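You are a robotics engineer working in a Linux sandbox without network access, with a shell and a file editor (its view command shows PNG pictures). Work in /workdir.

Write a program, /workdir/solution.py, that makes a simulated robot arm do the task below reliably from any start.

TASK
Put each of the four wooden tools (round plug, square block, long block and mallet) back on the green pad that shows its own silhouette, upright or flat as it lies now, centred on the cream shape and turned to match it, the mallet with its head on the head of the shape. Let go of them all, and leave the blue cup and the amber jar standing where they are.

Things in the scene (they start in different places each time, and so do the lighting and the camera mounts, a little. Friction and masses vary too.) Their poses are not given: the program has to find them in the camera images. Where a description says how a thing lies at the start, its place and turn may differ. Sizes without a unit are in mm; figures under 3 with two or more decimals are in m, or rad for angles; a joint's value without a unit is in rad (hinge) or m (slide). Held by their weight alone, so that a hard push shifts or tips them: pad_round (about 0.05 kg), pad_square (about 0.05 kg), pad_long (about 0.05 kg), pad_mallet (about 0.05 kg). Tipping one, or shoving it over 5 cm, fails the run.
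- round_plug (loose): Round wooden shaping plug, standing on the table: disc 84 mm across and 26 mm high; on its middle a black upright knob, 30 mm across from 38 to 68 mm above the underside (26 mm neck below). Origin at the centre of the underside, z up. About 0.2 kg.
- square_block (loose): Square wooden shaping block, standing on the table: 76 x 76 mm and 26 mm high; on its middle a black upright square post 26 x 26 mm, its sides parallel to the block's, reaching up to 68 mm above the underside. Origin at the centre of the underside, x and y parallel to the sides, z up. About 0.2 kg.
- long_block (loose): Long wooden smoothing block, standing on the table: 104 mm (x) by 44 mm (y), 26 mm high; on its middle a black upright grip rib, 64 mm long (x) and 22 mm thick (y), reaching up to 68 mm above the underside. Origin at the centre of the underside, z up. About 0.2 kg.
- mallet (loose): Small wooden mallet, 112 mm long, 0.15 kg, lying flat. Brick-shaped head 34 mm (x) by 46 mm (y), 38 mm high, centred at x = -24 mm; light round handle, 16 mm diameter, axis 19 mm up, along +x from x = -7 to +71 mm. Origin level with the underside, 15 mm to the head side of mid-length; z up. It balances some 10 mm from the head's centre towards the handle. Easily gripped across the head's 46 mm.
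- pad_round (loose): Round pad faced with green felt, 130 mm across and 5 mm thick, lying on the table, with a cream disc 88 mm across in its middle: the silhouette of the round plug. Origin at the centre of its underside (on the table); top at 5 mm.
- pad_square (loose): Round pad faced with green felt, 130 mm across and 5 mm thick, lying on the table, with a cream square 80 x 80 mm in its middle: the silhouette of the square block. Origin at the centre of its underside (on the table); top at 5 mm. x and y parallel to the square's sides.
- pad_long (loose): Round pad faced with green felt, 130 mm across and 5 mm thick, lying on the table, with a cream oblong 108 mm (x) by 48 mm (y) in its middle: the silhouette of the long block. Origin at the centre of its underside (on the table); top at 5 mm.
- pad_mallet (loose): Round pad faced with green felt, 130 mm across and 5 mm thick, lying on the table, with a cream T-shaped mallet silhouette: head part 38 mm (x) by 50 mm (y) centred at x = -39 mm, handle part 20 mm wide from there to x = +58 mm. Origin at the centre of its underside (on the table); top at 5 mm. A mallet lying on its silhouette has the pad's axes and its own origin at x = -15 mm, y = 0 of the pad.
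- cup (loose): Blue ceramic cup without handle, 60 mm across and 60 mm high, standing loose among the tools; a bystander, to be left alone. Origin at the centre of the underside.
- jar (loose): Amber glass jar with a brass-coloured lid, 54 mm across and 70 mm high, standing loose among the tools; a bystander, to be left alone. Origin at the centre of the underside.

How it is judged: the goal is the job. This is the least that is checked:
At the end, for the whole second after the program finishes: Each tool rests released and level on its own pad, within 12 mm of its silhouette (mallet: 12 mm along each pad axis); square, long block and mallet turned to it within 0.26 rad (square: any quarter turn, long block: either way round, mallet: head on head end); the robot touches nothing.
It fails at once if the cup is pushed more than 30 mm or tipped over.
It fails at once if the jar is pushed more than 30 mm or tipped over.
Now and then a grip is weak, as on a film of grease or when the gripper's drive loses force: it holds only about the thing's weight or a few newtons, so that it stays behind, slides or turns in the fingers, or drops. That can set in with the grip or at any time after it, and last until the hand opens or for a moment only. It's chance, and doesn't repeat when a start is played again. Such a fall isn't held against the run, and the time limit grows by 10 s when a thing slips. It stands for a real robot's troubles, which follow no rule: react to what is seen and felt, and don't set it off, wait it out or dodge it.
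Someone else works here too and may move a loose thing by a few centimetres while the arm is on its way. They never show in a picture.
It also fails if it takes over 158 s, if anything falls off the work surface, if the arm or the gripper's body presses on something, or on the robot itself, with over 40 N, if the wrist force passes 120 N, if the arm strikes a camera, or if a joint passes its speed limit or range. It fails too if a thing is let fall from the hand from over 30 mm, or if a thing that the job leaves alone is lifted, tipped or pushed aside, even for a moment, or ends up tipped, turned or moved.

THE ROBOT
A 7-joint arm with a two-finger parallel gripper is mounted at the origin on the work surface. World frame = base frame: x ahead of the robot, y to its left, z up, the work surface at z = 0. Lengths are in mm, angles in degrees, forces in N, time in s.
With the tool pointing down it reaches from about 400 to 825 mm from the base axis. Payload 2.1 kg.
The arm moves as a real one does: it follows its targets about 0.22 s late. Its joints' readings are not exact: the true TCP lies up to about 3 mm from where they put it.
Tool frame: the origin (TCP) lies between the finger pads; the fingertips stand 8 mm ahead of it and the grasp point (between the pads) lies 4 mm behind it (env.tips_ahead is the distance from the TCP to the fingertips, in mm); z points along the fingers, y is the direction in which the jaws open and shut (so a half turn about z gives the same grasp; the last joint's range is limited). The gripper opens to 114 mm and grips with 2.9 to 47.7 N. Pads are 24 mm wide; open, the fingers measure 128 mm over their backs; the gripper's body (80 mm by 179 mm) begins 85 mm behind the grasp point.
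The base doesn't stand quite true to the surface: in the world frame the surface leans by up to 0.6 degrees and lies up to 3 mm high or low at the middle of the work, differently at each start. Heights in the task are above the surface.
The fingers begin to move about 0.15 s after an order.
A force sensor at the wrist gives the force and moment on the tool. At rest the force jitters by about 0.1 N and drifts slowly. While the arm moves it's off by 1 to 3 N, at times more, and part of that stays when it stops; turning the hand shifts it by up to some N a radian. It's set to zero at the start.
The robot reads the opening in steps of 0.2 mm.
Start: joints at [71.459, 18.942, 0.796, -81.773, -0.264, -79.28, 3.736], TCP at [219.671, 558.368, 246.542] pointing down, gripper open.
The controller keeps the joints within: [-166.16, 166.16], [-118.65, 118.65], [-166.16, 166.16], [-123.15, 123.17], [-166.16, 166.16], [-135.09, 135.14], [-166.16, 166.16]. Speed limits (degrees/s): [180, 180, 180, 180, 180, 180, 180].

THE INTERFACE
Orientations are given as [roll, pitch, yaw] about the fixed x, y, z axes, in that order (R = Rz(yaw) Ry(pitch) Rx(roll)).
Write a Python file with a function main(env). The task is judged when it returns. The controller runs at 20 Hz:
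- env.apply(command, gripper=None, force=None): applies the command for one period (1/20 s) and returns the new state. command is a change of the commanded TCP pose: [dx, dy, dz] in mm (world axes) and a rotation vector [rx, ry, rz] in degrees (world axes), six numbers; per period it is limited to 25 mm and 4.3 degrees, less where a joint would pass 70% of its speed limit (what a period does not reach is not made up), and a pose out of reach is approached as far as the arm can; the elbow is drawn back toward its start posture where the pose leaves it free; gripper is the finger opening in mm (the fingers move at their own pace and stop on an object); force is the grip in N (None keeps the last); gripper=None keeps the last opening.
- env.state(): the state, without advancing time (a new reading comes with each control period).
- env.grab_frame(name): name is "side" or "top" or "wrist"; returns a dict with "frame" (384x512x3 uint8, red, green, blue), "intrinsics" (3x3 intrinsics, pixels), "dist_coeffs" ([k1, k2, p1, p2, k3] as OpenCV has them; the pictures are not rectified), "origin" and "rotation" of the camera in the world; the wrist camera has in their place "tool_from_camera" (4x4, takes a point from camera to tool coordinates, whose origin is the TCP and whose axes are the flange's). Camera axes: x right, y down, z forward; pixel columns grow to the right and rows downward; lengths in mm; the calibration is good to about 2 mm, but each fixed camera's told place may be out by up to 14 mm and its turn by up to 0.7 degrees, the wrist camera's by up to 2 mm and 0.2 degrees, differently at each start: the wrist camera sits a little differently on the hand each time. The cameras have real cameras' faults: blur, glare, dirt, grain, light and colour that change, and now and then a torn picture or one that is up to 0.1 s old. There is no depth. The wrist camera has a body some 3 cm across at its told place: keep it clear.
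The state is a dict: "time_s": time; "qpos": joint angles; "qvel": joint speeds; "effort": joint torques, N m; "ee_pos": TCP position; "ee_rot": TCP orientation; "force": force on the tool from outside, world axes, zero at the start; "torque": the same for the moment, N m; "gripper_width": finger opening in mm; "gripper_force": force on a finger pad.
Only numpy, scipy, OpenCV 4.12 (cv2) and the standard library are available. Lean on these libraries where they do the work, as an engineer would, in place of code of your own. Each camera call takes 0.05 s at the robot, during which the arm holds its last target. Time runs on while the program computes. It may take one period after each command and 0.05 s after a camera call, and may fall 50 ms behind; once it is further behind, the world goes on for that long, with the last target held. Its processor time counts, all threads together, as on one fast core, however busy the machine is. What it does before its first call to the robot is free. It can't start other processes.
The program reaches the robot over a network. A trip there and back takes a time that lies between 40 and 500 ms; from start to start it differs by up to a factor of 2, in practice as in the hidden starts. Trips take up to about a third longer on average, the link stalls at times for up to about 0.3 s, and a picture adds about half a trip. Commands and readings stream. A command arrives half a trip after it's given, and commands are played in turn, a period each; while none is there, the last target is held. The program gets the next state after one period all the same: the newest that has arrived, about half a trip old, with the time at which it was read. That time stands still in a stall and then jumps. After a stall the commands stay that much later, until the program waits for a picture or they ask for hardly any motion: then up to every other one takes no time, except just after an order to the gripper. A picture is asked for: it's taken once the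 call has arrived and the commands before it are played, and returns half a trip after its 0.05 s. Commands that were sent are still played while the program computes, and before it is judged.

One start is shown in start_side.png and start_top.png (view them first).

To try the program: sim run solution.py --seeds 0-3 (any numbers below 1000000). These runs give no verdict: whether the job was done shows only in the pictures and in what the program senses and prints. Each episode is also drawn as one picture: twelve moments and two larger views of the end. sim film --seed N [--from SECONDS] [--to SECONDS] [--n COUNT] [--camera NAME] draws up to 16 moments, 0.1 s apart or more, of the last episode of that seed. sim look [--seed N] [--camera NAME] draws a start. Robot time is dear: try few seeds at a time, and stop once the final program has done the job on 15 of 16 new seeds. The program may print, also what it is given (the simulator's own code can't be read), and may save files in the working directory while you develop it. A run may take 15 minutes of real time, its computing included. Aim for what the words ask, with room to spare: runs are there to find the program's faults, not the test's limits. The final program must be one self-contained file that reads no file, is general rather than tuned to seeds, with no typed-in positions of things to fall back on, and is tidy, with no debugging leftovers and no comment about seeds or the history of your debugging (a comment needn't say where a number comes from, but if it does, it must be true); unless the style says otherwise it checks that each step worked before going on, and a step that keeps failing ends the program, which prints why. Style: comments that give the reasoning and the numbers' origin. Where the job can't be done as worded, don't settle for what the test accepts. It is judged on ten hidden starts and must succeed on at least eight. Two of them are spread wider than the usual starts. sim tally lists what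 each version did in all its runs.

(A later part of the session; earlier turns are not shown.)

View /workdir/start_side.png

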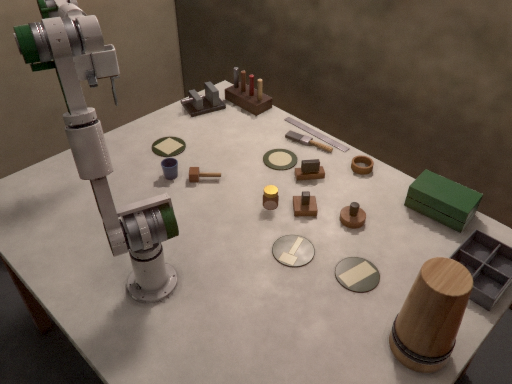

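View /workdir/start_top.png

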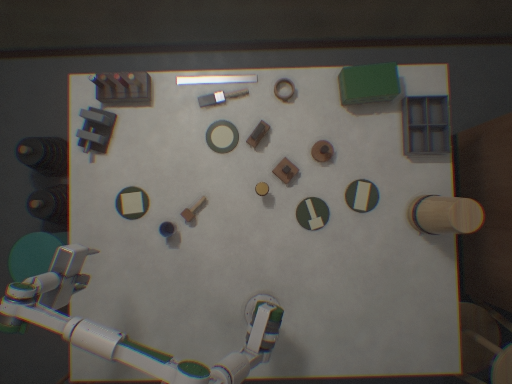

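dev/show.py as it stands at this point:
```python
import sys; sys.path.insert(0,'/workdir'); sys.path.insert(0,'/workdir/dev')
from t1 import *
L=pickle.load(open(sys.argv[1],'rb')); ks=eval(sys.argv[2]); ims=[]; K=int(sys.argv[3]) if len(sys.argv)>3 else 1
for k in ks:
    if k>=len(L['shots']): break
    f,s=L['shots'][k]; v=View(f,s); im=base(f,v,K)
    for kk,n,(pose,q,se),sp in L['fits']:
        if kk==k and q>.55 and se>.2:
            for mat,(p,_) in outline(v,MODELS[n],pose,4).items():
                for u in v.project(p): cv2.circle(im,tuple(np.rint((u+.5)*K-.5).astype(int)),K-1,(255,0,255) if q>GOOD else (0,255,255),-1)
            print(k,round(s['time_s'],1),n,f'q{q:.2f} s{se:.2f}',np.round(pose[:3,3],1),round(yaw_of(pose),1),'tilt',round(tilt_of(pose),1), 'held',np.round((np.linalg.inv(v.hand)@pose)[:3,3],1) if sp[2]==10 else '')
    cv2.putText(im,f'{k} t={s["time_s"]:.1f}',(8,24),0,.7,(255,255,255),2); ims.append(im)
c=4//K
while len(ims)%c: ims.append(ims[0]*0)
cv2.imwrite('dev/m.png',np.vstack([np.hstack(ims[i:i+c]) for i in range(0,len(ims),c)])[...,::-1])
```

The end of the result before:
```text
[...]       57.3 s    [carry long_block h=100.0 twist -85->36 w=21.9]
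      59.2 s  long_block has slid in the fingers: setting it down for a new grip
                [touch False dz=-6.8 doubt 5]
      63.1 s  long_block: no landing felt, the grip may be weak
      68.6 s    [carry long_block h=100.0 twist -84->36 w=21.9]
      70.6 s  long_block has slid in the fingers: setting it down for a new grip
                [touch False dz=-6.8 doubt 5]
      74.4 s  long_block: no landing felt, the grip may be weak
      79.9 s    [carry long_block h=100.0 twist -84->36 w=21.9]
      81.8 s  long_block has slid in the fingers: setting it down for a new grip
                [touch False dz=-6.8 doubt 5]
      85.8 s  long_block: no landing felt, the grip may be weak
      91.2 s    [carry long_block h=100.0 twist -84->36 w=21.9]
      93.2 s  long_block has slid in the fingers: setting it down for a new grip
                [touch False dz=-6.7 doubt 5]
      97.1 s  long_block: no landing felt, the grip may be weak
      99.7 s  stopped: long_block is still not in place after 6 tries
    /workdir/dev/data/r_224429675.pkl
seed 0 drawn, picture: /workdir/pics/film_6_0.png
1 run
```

```bash
cd /workdir; python3 dev/show.py dev/data/r_224429675.pkl "[5,6,7,8,9,10]" 2; python3 -c "
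import pickle,numpy as np
np.set_printoptions(suppress=True,precision=1)
L=pickle.load(open('dev/data/r_224429675.pkl','rb'))
for p,s in L['steps']:
    if 12.5<s['time_s']<16 or 22<s['time_s']<27: print(round(s['time_s'],2),p,s['ee_pos'],s['force'],round(s['gripper_width'],1),s['qpos'][[3,6]])
"
```

View /workdir/dev/m.png

```text
5 12.9 square_block q0.82 s1.00 [ 360.2 -259.3   -3.8] 8.8 tilt 0.2 held 
5 12.9 cup q0.72 s0.32 [ 4.86e+02 -1.64e+02  2.00e-01] 6.3 tilt 0.1 held 
6 17.5 square_block q0.73 s0.52 [ 360.9 -261.3  100.8] 9.0 tilt 1.5 held [ 0.3  2.2 41.6]
7 20.9 square_block q0.72 s0.52 [660.8 117.4 102.5] 12.2 tilt 1.5 held [ 0.3  2.2 41.7]
7 20.9 pad_square q0.98 s0.70 [644.3 180.4   3.1] 12.2 tilt 0.0 held 
8 28.4 square_block q0.79 s1.00 [644.8 181.    4.1] 12.4 tilt 0.2 held 
8 28.4 pad_square q0.96 s0.57 [644.6 180.7   2.7] 12.6 tilt 0.1 held 
8 28.4 long_block q0.69 s0.80 [522.7 164.5  -0.8] 113.2 tilt 0.1 held 
9 31.0 long_block q0.87 s1.00 [ 5.243e+02  1.697e+02 -4.000e-01] 113.1 tilt 0.1 held 
9 31.0 square_block q0.62 s0.99 [645.9 186.7   3.4] 12.4 tilt 0.2 held 
10 36.1 long_block q0.72 s0.52 [524.7 164.   94.5] 112.3 tilt 29.3 held [ 5.1  1.8 49.4]
12.53 [ 355.9 -258.1  114.8    8.7] [ 354.8 -258.8  120.1] [ 1.4 -0.6 -0.2] 113.6 [-114.9  -40. ]
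12.57 [ 355.9 -258.1  114.8    8.7] [ 354.7 -258.5  118.9] [ 1.5 -0.7  0. ] 113.6 [-115.   -40.1]
12.97 [ 354.5 -258.2  115.6    8.7] [ 354.2 -258.2  116. ] [ 1.6 -1.1  0. ] 113.6 [-115.1  -40.2]
13.01 [ 355.  -258.3  114.5    8.7] [ 354.2 -258.1  115.9] [ 1.7 -1.3  0.1] 113.6 [-115.1  -40.2]
13.06 [ 355.7 -258.4  112.8    8.7] [ 354.2 -258.1  115.9] [ 1.6 -1.2 -0.1] 113.6 [-115.1  -40.2]
13.11 [ 356.4 -258.6  110.5    8.7] [ 354.2 -258.1  115.9] [ 1.6 -1.  -0. ] 113.6 [-115.1  -40.2]
13.17 [ 357.1 -258.7  107.6    8.7] [ 354.2 -258.1  115.8] [ 1.5 -0.9  0.2] 113.6 [-115.1  -40.2]
13.22 [ 357.7 -258.8  104.1    8.7] [ 354.2 -258.1  115.7] [ 1.4 -1.3  0.2] 113.6 [-115.1  -40.2]
13.27 [ 358.4 -259.   100.     8.7] [ 354.3 -258.1  115.4] [ 1.3 -1.   0. ] 113.6 [-115.1  -40.2]
13.32 [ 359.1 -259.1   95.3    8.8] [ 354.7 -258.2  114.6] [ 1.3 -1.5  0.1] 113.6 [-115.1  -40.2]
13.38 [ 359.8 -259.2   89.9    8.8] [ 355.3 -258.5  113.6] [ 1.4 -1.   0. ] 113.6 [-115.1  -40.2]
13.42 [ 360.2 -259.3   84.5    8.8] [ 355.8 -258.5  112.3] [ 1.3 -0.8  0.3] 113.6 [-115.2  -40.2]
13.47 [ 360.4 -259.3   79.1    8.8] [ 356.3 -258.6  110.2] [ 0.9 -0.8  0.3] 113.6 [-115.2  -40.2]
13.53 [ 360.4 -259.3   73.6    8.8] [ 357.  -258.7  107.1] [ 1.1 -0.8  0. ] 113.6 [-115.3  -40.2]
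13.57 [ 360.4 -259.3   68.1    8.8] [ 357.6 -258.8  104.1] [ 1.4 -1.3 -0.1] 113.6 [-115.4  -40.2]
13.62 [ 360.4 -259.3   62.6    8.8] [ 358.1 -258.9  101.3] [ 1.1 -0.9 -0.4] 113.6 [-115.6  -40.2]
13.66 [ 360.4 -259.3   57.6    8.8] [ 358.6 -259.    98. ] [ 1.3 -1.4  0.1] 113.6 [-115.7  -40.2]
13.71 [ 360.4 -259.3   53.3    8.8] [ 359.2 -259.1   93.6] [ 1.1 -1.2  0. ] 113.6 [-115.9  -40.2]
13.76 [ 360.4 -259.3   49.6    8.8] [ 359.7 -259.2   88.8] [ 1.5 -1.2  0.1] 113.6 [-116.1  -40.2]
13.8 [ 360.4 -259.3   46.5    8.8] [ 360.  -259.3   84.7] [ 1.  -1.8  0.6] 113.6 [-116.4  -40.2]
13.88 [ 360.4 -259.3   44.     8.8] [ 360.4 -259.4   76.8] [ 0.9 -0.8 -0. ] 113.6 [-116.8  -40.2]
13.93 [ 360.4 -259.3   42.1    8.8] [ 360.6 -259.5   71.6] [ 1.  -1.8  0.2] 113.6 [-117.   -40.3]
13.96 [ 360.4 -259.3   40.9    8.8] [ 360.6 -259.5   68.1] [ 0.2 -1.3  0.8] 113.6 [-117.2  -40.3]
14.01 [ 360.4 -259.3   40.2    8.8] [ 360.6 -259.4   63.2] [ 1.2 -1.2  0.4] 113.6 [-117.5  -40.3]
14.07 [ 360.4 -259.3   40.2    8.8] [ 360.5 -259.4   57.2] [ 1.6 -0.8  0.4] 113.6 [-117.8  -40.4]
14.12 [ 360.4 -259.3   40.2    8.8] [ 360.5 -259.3   53.9] [ 1.5 -1.3  0.2] 113.6 [-117.9  -40.4]
14.18 [ 360.4 -259.3   40.2    8.8] [ 360.4 -259.3   49.3] [ 1.3 -1.   0.1] 113.6 [-118.2  -40.5]
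14.22 [ 360.4 -259.3   40.2    8.8] [ 360.4 -259.3   47. ] [ 1.4 -0.8 -0.2] 113.6 [-118.3  -40.5]
14.28 [ 360.4 -259.3   40.2    8.8] [ 360.4 -259.3   44.7] [ 1.3 -1.3 -0.2] 113.6 [-118.4  -40.5]
14.38 [ 360.4 -259.3   40.2    8.8] [ 360.4 -259.3   41.9] [ 1.4 -1.4  0.1] 113.6 [-118.5  -40.6]
14.43 [ 360.4 -259.3   40.2    8.8] [ 360.4 -259.3   41.2] [ 1.3 -1.3 -0.2] 113.6 [-118.5  -40.6]
14.47 [ 360.4 -259.3   40.2    8.8] [ 360.4 -259.3   40.7] [ 1.4 -1.3  0. ] 113.6 [-118.6  -40.6]
14.53 [ 360.4 -259.3   40.2    8.8] [ 360.4 -259.4   40.4] [ 1.3 -1.2  0.2] 113.6 [-118.6  -40.7]
14.56 [ 360.4 -259.3   40.2    8.8] [ 360.4 -259.4   40.3] [ 1.4 -1.4  0.1] 113.6 [-118.6  -40.7]
14.61 [ 360.4 -259.3   40.2    8.8] [ 360.4 -259.4   40.1] [ 1.3 -1.3  0.1] 113.6 [-118.6  -40.7]
14.68 [ 360.4 -259.3   40.2    8.8] [ 360.4 -259.3   40. ] [ 1.4 -1.3 -0.1] 108.9 [-118.6  -40.7]
14.72 [ 360.4 -259.3   40.2    8.8] [ 360.4 -259.3   39.9] [ 1.3 -1.3 -0.1] 103.2 [-118.6  -40.7]
14.78 [ 360.4 -259.3   40.2    8.8] [ 360.3 -259.3   39.8] [ 1.3 -1.2  0. ] 95.7 [-118.6  -40.7]
14.8 [ 360.4 -259.3   40.2    8.8] [ 360.3 -259.3   39.8] [ 1.3 -1.3 -0.1] 93.4 [-118.6  -40.7]
14.84 [ 360.4 -259.3   40.2    8.8] [ 360.2 -259.2   39.8] [ 1.3 -1.3 -0.1] 87.8 [-118.6  -40.7]
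14.92 [ 360.4 -259.3   40.2    8.8] [ 360.1 -259.2   39.7] [ 1.5 -1.4 -0.2] 77.8 [-118.6  -40.8]
14.96 [ 360.4 -259.3   40.2    8.8] [ 360.1 -259.1   39.6] [ 1.3 -1.1 -0. ] 72.1 [-118.6  -40.8]
15.03 [ 360.4 -259.3   40.2    8.8] [ 360.  -259.1   39.6] [ 1.3 -1.3 -0. ] 63.1 [-118.6  -40.8]
15.07 [ 360.4 -259.3   40.2    8.8] [ 359.9 -259.1   39.5] [ 1.3 -1.1 -0.1] 57.6 [-118.6  -40.8]
15.12 [ 360.4 -259.3   40.2    8.8] [ 359.9 -259.    39.5] [ 1.3 -1.3 -0.1] 50.8 [-118.6  -40.8]
15.16 [ 360.4 -259.3   40.2    8.8] [ 359.8 -259.    39.5] [ 1.2 -1.2 -0.1] 45.1 [-118.6  -40.8]
15.21 [ 360.4 -259.3   40.2    8.8] [ 359.8 -259.    39.4] [ 1.2 -1.3 -0.1] 38.4 [-118.6  -40.8]
15.28 [ 360.4 -259.3   40.2    8.8] [ 359.7 -258.9   39.4] [ 1.4 -1.3 -0. ] 29.4 [-118.6  -40.8]
15.32 [ 360.4 -259.3   40.2    8.8] [ 359.1 -258.3   39.4] [ 0.9 -1.4  0.1] 25.9 [-118.6  -40.6]
15.38 [ 360.4 -259.3   40.2    8.8] [ 359.1 -258.3   39.4] [ 1.3 -1.   0.8] 25.9 [-118.6  -40.7]
15.41 [ 360.4 -259.3   40.2    8.8] [ 359.1 -258.3   39.4] [ 1.3 -0.9  1.4] 25.9 [-118.6  -40.7]
15.47 [ 360.4 -259.3   40.2    8.8] [ 359.1 -258.3   39.4] [ 1.2 -0.7  1.6] 25.9 [-118.6  -40.7]
15.52 [ 360.4 -259.3   40.2    8.8] [ 359.1 -258.3   39.4] [ 0.9 -0.7  2.1] 25.9 [-118.6  -40.7]
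15.55 [ 360.4 -259.3   40.2    8.8] [ 359.1 -258.3   39.4] [ 1.  -0.6  2.2] 25.9 [-118.6  -40.7]
15.63 [ 360.4 -259.3   40.9    8.8] [ 359.1 -258.3   39.4] [ 0.9 -0.2  2.5] 25.9 [-118.6  -40.7]
15.68 [ 360.4 -259.3   42.3    8.8] [ 359.2 -258.4   39.4] [ 1.4 -0.4  1.9] 25.9 [-118.5  -40.8]
15.72 [ 360.4 -259.3   44.5    8.8] [ 359.4 -258.6   39.4] [ 1.2 -0.4  1.9] 25.9 [-118.5  -41. ]
15.78 [ 360.4 -259.3   47.4    8.8] [ 359.5 -258.6   39.4] [ 1.  -0.2  1.4] 25.9 [-118.5  -41.1]
15.82 [ 360.4 -259.3   51.     8.8] [ 359.6 -258.7   39.4] [ 1.  -0.3  1.1] 25.9 [-118.5  -41.2]
15.86 [ 360.4 -259.3   55.3    8.8] [ 359.6 -258.8   39.4] [ 1.1 -0.4  0.5] 25.9 [-118.5  -41.2]
15.88 [ 360.4 -259.3   60.4    8.8] [ 359.7 -258.9   39.4] [ 1.3 -0.6 -0.4] 25.9 [-118.5  -41.2]
15.93 [ 360.4 -259.3   66.2    8.8] [ 359.8 -259.2   39.5] [ 1.4 -0.8 -2.1] 25.9 [-118.5  -41.2]
22.06 [643.5 182.4 140.5  12. ] [645.7 178.3 143.4] [ 1.4 -1.3 -2.1] 25.9 [-79.9   9.2]
22.11 [643.5 182.4 138.1  12. ] [645.  180.2 143.4] [ 1.4 -1.1 -2.4] 25.9 [-79.9   9.4]
22.14 [643.5 182.4 135.   12. ] [644.7 181.1 143.4] [ 1.6 -0.6 -2.5] 25.9 [-79.9   9.5]
22.15 [643.5 182.4 131.3  12. ] [644.6 181.3 143.4] [ 1.2 -0.5 -2.7] 25.9 [-79.9   9.6]
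22.15 [643.5 182.4 127.1  12. ] [644.6 181.3 143.4] [ 1.2 -0.5 -2.7] 25.9 [-79.9   9.6]
22.15 [643.5 182.4 122.2  12. ] [644.6 181.3 143.4] [ 1.2 -0.5 -2.7] 25.9 [-79.9   9.6]
22.34 [643.5 182.4 116.7  12. ] [644.  182.4 142.6] [ 1.6 -0.7 -2.5] 25.9 [-80.1   9.8]
22.41 [643.5 182.4 111.2  12. ] [643.9 182.3 141.9] [ 1.4 -0.8 -2.5] 25.9 [-80.1   9.8]
22.45 [643.5 182.4 105.7  12. ] [643.9 182.3 141.5] [ 1.4 -0.8 -2.4] 25.9 [-80.2   9.8]
22.5 [643.5 182.4 100.2  12. ] [644.  182.3 141.2] [ 1.3 -0.9 -2.3] 25.9 [-80.2   9.8]
22.55 [643.5 182.4  94.7  12. ] [644.1 182.4 140.6] [ 1.2 -1.1 -2.3] 25.9 [-80.3   9.8]
22.61 [643.5 182.4  89.2  12. ] [644.3 182.5 138.4] [ 0.6 -1.1 -1.7] 25.9 [-80.4   9.8]
22.66 [643.5 182.4  83.7  12. ] [644.2 182.6 135.5] [ 1.  -1.  -1.9] 25.9 [-80.6   9.8]
22.68 [643.5 182.4  78.2  12. ] [644.1 182.6 133.8] [ 1.1 -1.3 -1.9] 25.9 [-80.7   9.8]
22.73 [643.5 182.4  73.2  12. ] [644.  182.6 130.5] [ 1.  -1.2 -1.8] 25.9 [-80.9   9.8]
22.77 [643.5 182.4  68.9  12. ] [643.9 182.7 125.9] [ 1.3 -1.3 -2.3] 25.9 [-81.1   9.7]
22.82 [643.5 182.4  65.2  12. ] [643.8 182.7 121.8] [ 1.7 -0.3 -2.5] 25.9 [-81.4   9.7]
22.9 [643.5 182.4  62.1  12. ] [643.7 182.8 113.1] [ 1.3 -0.5 -2.2] 25.9 [-81.9   9.7]
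22.95 [643.5 182.4  59.7  12. ] [643.7 182.8 107.7] [ 0.7 -0.6 -2.3] 25.9 [-82.2   9.7]
23.02 [643.5 182.4  57.8  12. ] [643.6 182.9 100.5] [ 0.6 -0.5 -2.2] 25.9 [-82.6   9.7]
23.05 [643.5 182.4  56.6  12. ] [643.6 182.9  96.8] [ 0.5 -1.3 -1.6] 25.9 [-82.8   9.6]
23.1 [643.5 182.4  55.9  12. ] [643.6 182.9  91.4] [ 0.9 -0.4 -2.2] 25.9 [-83.    9.6]
23.15 [643.5 182.4  55.9  12. ] [643.6 182.9  86. ] [ 1.3 -0.5 -2.5] 25.9 [-83.3   9.6]
23.21 [643.5 182.4  55.8  12. ] [643.5 182.9  80. ] [ 1.  -0.5 -2.3] 25.9 [-83.6   9.6]
23.26 [643.5 182.4  55.6  12. ] [643.5 182.9  75.3] [ 1.  -0.9 -2.2] 25.9 [-83.9   9.6]
23.3 [643.5 182.4  55.3  12. ] [643.5 182.9  71.8] [ 1.4 -0.9 -2.1] 25.9 [-84.    9.6]
23.34 [643.5 182.4  55.   12. ] [643.5 182.9  68.6] [ 1.6 -0.8 -2.5] 25.9 [-84.2   9.6]
23.39 [643.5 182.4  54.7  12. ] [643.5 182.9  65.3] [ 1.2 -0.8 -2.6] 25.9 [-84.3   9.5]
23.46 [643.5 182.4  54.5  12. ] [643.5 182.9  61.8] [ 1.3 -1.  -2.3] 25.9 [-84.5   9.5]
23.48 [643.5 182.4  54.2  12. ] [643.5 182.9  60.8] [ 1.5 -0.8 -2.5] 25.9 [-84.5   9.5]
23.57 [643.5 182.4  53.9  12. ] [643.5 182.9  58.3] [ 1.7 -1.  -2.6] 25.9 [-84.6   9.5]
23.61 [643.5 182.4  53.6  12. ] [643.6 182.9  57.6] [ 1.5 -1.1 -2.7] 25.9 [-84.7   9.4]
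23.67 [643.5 182.4  53.3  12. ] [643.7 182.9  56.9] [ 0.9 -1.1 -2.6] 25.9 [-84.7   9.4]
23.71 [643.5 182.4  53.   12. ] [643.7 182.9  56.5] [ 1.  -1.2 -2.3] 25.9 [-84.7   9.4]
23.72 [643.5 182.4  52.8  12. ] [643.7 182.9  56.4] [ 1.1 -1.  -2.2] 25.9 [-84.7   9.4]
23.8 [643.5 182.4  52.5  12. ] [643.7 182.9  55.8] [ 1.4 -1.  -2.3] 25.9 [-84.7   9.3]
23.83 [643.5 182.4  52.2  12. ] [643.7 182.9  55.5] [ 1.5 -1.2 -2.4] 25.9 [-84.7   9.3]
23.88 [643.5 182.4  51.9  12. ] [643.7 182.9  55.2] [ 1.3 -1.  -2.5] 25.9 [-84.7   9.3]
23.96 [643.5 182.4  51.6  12. ] [643.7 182.9  54.7] [ 1.7 -0.9 -2.5] 25.9 [-84.7   9.2]
24.01 [643.5 182.4  51.3  12. ] [643.6 182.9  54.4] [ 1.  -1.1 -2.3] 25.9 [-84.7   9.2]
24.04 [643.5 182.4  51.1  12. ] [643.6 182.9  54.2] [ 1.2 -0.9 -2.6] 25.9 [-84.7   9.2]
24.06 [643.5 182.4  50.8  12. ] [643.6 182.9  54.1] [ 1.3 -1.  -2.8] 25.9 [-84.7   9.2]
24.06 [643.5 182.4  50.5  12. ] [643.6 182.9  54.1] [ 1.3 -1.  -2.8] 25.9 [-84.7   9.2]
24.06 [643.5 182.4  50.2  12. ] [643.6 182.9  54.1] [ 1.3 -1.  -2.8] 25.9 [-84.7   9.2]
24.06 [643.5 182.4  49.9  12. ] [643.6 182.9  54.1] [ 1.3 -1.  -2.8] 25.9 [-84.7   9.2]
24.31 [643.5 182.4  49.6  12. ] [643.6 182.9  52.6] [ 1.4 -1.2 -2.5] 25.9 [-84.7   9.1]
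24.36 [643.5 182.4  49.4  12. ] [643.6 182.9  52.3] [ 1.3 -1.1 -2.4] 25.9 [-84.7   9.1]
24.4 [643.5 182.4  49.1  12. ] [643.6 182.9  52. ] [ 1.4 -1.2 -2.4] 25.9 [-84.7   9. ]
24.45 [643.5 182.4  48.8  12. ] [643.6 182.9  51.8] [ 1.4 -1.3 -2.4] 25.9 [-84.7   9. ]
24.5 [643.5 182.4  48.5  12. ] [643.6 182.9  51.6] [ 1.3 -1.3 -2.4] 25.9 [-84.8   9. ]
24.5 [643.5 182.4  48.2  12. ] [643.6 182.9  51.6] [ 1.3 -1.3 -2.4] 25.9 [-84.8   9. ]
24.61 [643.5 182.4  47.9  12. ] [643.6 182.9  51.1] [ 1.6 -0.8 -2.1] 25.9 [-84.8   9. ]
24.65 [643.5 182.4  47.7  12. ] [643.6 182.9  50.9] [ 1.1 -0.9 -2.1] 25.9 [-84.8   9. ]
24.71 [643.5 182.4  47.4  12. ] [643.6 182.9  50.5] [ 1.1 -1.  -2.3] 25.9 [-84.8   8.9]
24.76 [643.5 182.4  47.1  12. ] [643.6 182.9  50.3] [ 0.9 -0.8 -2.4] 25.9 [-84.8   8.9]
24.8 [643.5 182.4  46.8  12. ] [643.6 182.9  50. ] [ 1.1 -0.6 -2.2] 25.9 [-84.8   8.9]
24.85 [643.5 182.4  46.5  12. ] [643.6 182.9  49.8] [ 1.2 -1.  -2.4] 25.9 [-84.8   8.9]
24.88 [643.5 182.4  46.2  12. ] [643.6 182.9  49.6] [ 1.2 -0.8 -2.2] 25.9 [-84.8   8.9]
24.94 [643.5 182.4  46.   12. ] [643.6 182.9  49.2] [ 1.3 -0.8 -2.5] 25.9 [-84.8   8.8]
25.01 [643.5 182.4  45.7  12. ] [643.6 182.9  48.9] [ 1.  -1.1 -2.2] 25.9 [-84.8   8.8]
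25.06 [643.5 182.4  45.4  12. ] [643.6 182.9  48.6] [ 1.4 -1.1 -2.3] 25.9 [-84.8   8.8]
25.12 [643.5 182.4  45.1  12. ] [643.6 182.9  48.2] [ 1.2 -1.2 -2.4] 25.9 [-84.8   8.8]
25.15 [643.5 182.4  44.8  12. ] [643.6 182.9  48.1] [ 1.3 -1.1 -2.5] 25.9 [-84.8   8.8]
25.17 [643.5 182.4  44.5  12. ] [643.6 182.9  48. ] [ 1.3 -1.  -2.5] 25.9 [-84.8   8.8]
25.23 [643.5 182.4  44.3  12. ] [643.6 182.9  47.6] [ 1.4 -1.3 -2.4] 25.9 [-84.8   8.7]
25.31 [643.5 182.4  44.   12. ] [643.6 182.9  47.2] [ 1.3 -1.  -2.1] 25.9 [-84.8   8.7]
25.35 [643.5 182.4  43.9  12. ] [643.6 182.9  46.9] [ 0.9 -1.  -2.4] 25.9 [-84.8   8.7]
25.41 [643.5 182.4  43.9  12. ] [643.6 182.9  46.6] [ 1.3 -0.7 -2.4] 25.9 [-84.8   8.7]
25.45 [643.5 182.4  43.9  12. ] [643.6 182.9  46.4] [ 1.3 -0.9 -2.1] 25.9 [-84.8   8.7]
25.48 [643.5 182.4  43.9  12. ] [643.6 182.9  46.3] [ 1.3 -0.8 -1. ] 25.9 [-84.8   8.7]
25.56 [643.5 182.4  43.9  12. ] [643.6 182.9  46.3] [ 1.2 -0.8  0.2] 25.9 [-84.8   8.6]
25.57 [643.5 182.4  43.9  12. ] [643.6 182.9  46.3] [ 1.2 -0.9  0.7] 25.9 [-84.8   8.6]
25.62 [643.5 182.4  43.9  12. ] [643.6 182.9  46.3] [ 1.4 -1.   1.4] 25.9 [-84.8   8.6]
25.7 [643.5 182.4  43.9  12. ] [643.6 182.8  46.2] [ 1.1 -1.   3.5] 25.9 [-84.8   8.6]
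25.75 [643.5 182.4  44.7  12. ] [643.6 182.8  46.2] [ 1.1 -1.   4.7] 25.9 [-84.8   8.6]
25.78 [643.5 182.4  45.5  12. ] [643.6 182.8  46.2] [ 1.3 -0.7  5.4] 25.9 [-84.8   8.6]
25.78 [643.5 182.4  46.2  12. ] [643.6 182.8  46.2] [ 1.3 -0.7  5.4] 25.9 [-84.8   8.6]
25.78 [643.5 182.4  46.2  12. ] [643.6 182.8  46.2] [ 1.3 -0.7  5.4] 25.9 [-84.8   8.6]
26.01 [643.5 182.4  46.2  12. ] [643.6 182.8  46.2] [ 1.1 -1.   7.2] 25.9 [-84.8   8.5]
26.06 [643.5 182.4  46.2  12. ] [643.6 182.8  46.2] [ 1.  -1.   7.6] 25.9 [-84.8   8.5]
26.11 [643.5 182.4  46.2  12. ] [643.6 182.8  46.2] [ 1.3 -0.9  7.7] 25.9 [-84.8   8.5]
26.16 [643.5 182.4  46.2  12. ] [643.6 182.8  46.2] [ 1.2 -1.   7.3] 25.9 [-84.8   8.5]
26.21 [643.5 182.4  46.2  12. ] [643.6 182.8  46.2] [ 1.2 -0.9  7.3] 25.9 [-84.8   8.5]
26.27 [643.5 182.4  46.2  12. ] [643.6 182.8  46.2] [ 1.2 -1.   7.2] 25.9 [-84.8   8.4]
26.32 [643.5 182.4  46.2  12. ] [643.6 182.8  46.2] [ 1.2 -1.   7. ] 25.9 [-84.8   8.4]
26.35 [643.5 182.4  46.2  12. ] [643.6 182.8  46.2] [ 1.3 -0.9  7. ] 25.9 [-84.8   8.4]
26.39 [643.5 182.4  46.2  12. ] [643.6 182.6  45.8] [ 1.8 -2.   0.6] 26.9 [-84.8   8.4]
26.46 [643.5 182.4  46.2  12. ] [643.4 182.6  45.2] [ 1.1 -1.1  0.4] 33.2 [-84.8   8.3]
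26.49 [643.5 182.4  46.2  12. ] [643.5 182.6  45.2] [ 1.3 -1.   0.4] 37.2 [-84.8   8.3]
26.56 [643.5 182.4  46.2  12. ] [643.6 182.8  45.3] [ 1.4 -0.7  0.1] 45.9 [-84.8   8.3]
26.61 [643.5 182.4  46.2  12. ] [643.2 182.7  45.2] [ 1.3 -1.2  0.1] 52.6 [-84.8   8.3]
26.66 [643.5 182.4  46.2  12. ] [643.1 182.7  45.3] [ 1.2 -0.8  0.3] 59.5 [-84.8   8.3]
26.7 [643.5 182.4  46.2  12. ] [643.  182.6  45.2] [ 1.2 -0.9 -0.1] 63.3 [-84.8   8.3]
26.73 [643.5 182.4  47.2  12. ] [642.8 182.6  45.2] [ 1.1 -1.2 -0.1] 64.6 [-84.8   8.3]
26.81 [643.5 182.4  49.2  12. ] [642.7 182.6  45.2] [ 1.1 -1.3 -0.2] 65.8 [-84.8   8.3]
26.86 [643.5 182.4  52.2  12. ] [642.6 182.5  45.3] [ 1.1 -1.2  0. ] 66.0 [-84.8   8.3]
26.91 [643.5 182.4  56.2  12. ] [642.7 182.6  45.4] [ 1.2 -1.  -0.3] 66.0 [-84.8   8.3]
26.92 [643.5 182.4  61.2  12. ] [642.7 182.6  45.4] [ 1.3 -1.1 -0.2] 66.0 [-84.8   8.3]
26.92 [643.5 182.4  67.2  12. ] [642.7 182.6  45.4] [ 1.3 -1.1 -0.2] 66.0 [-84.8   8.3]
26.92 [643.5 182.4  74.2  12. ] [642.7 182.6  45.4] [ 1.3 -1.1 -0.2] 66.0 [-84.8   8.3]
26.92 [643.5 182.4  82.   12. ] [642.7 182.6  45.4] [ 1.3 -1.1 -0.2] 66.0 [-84.8   8.3]
```

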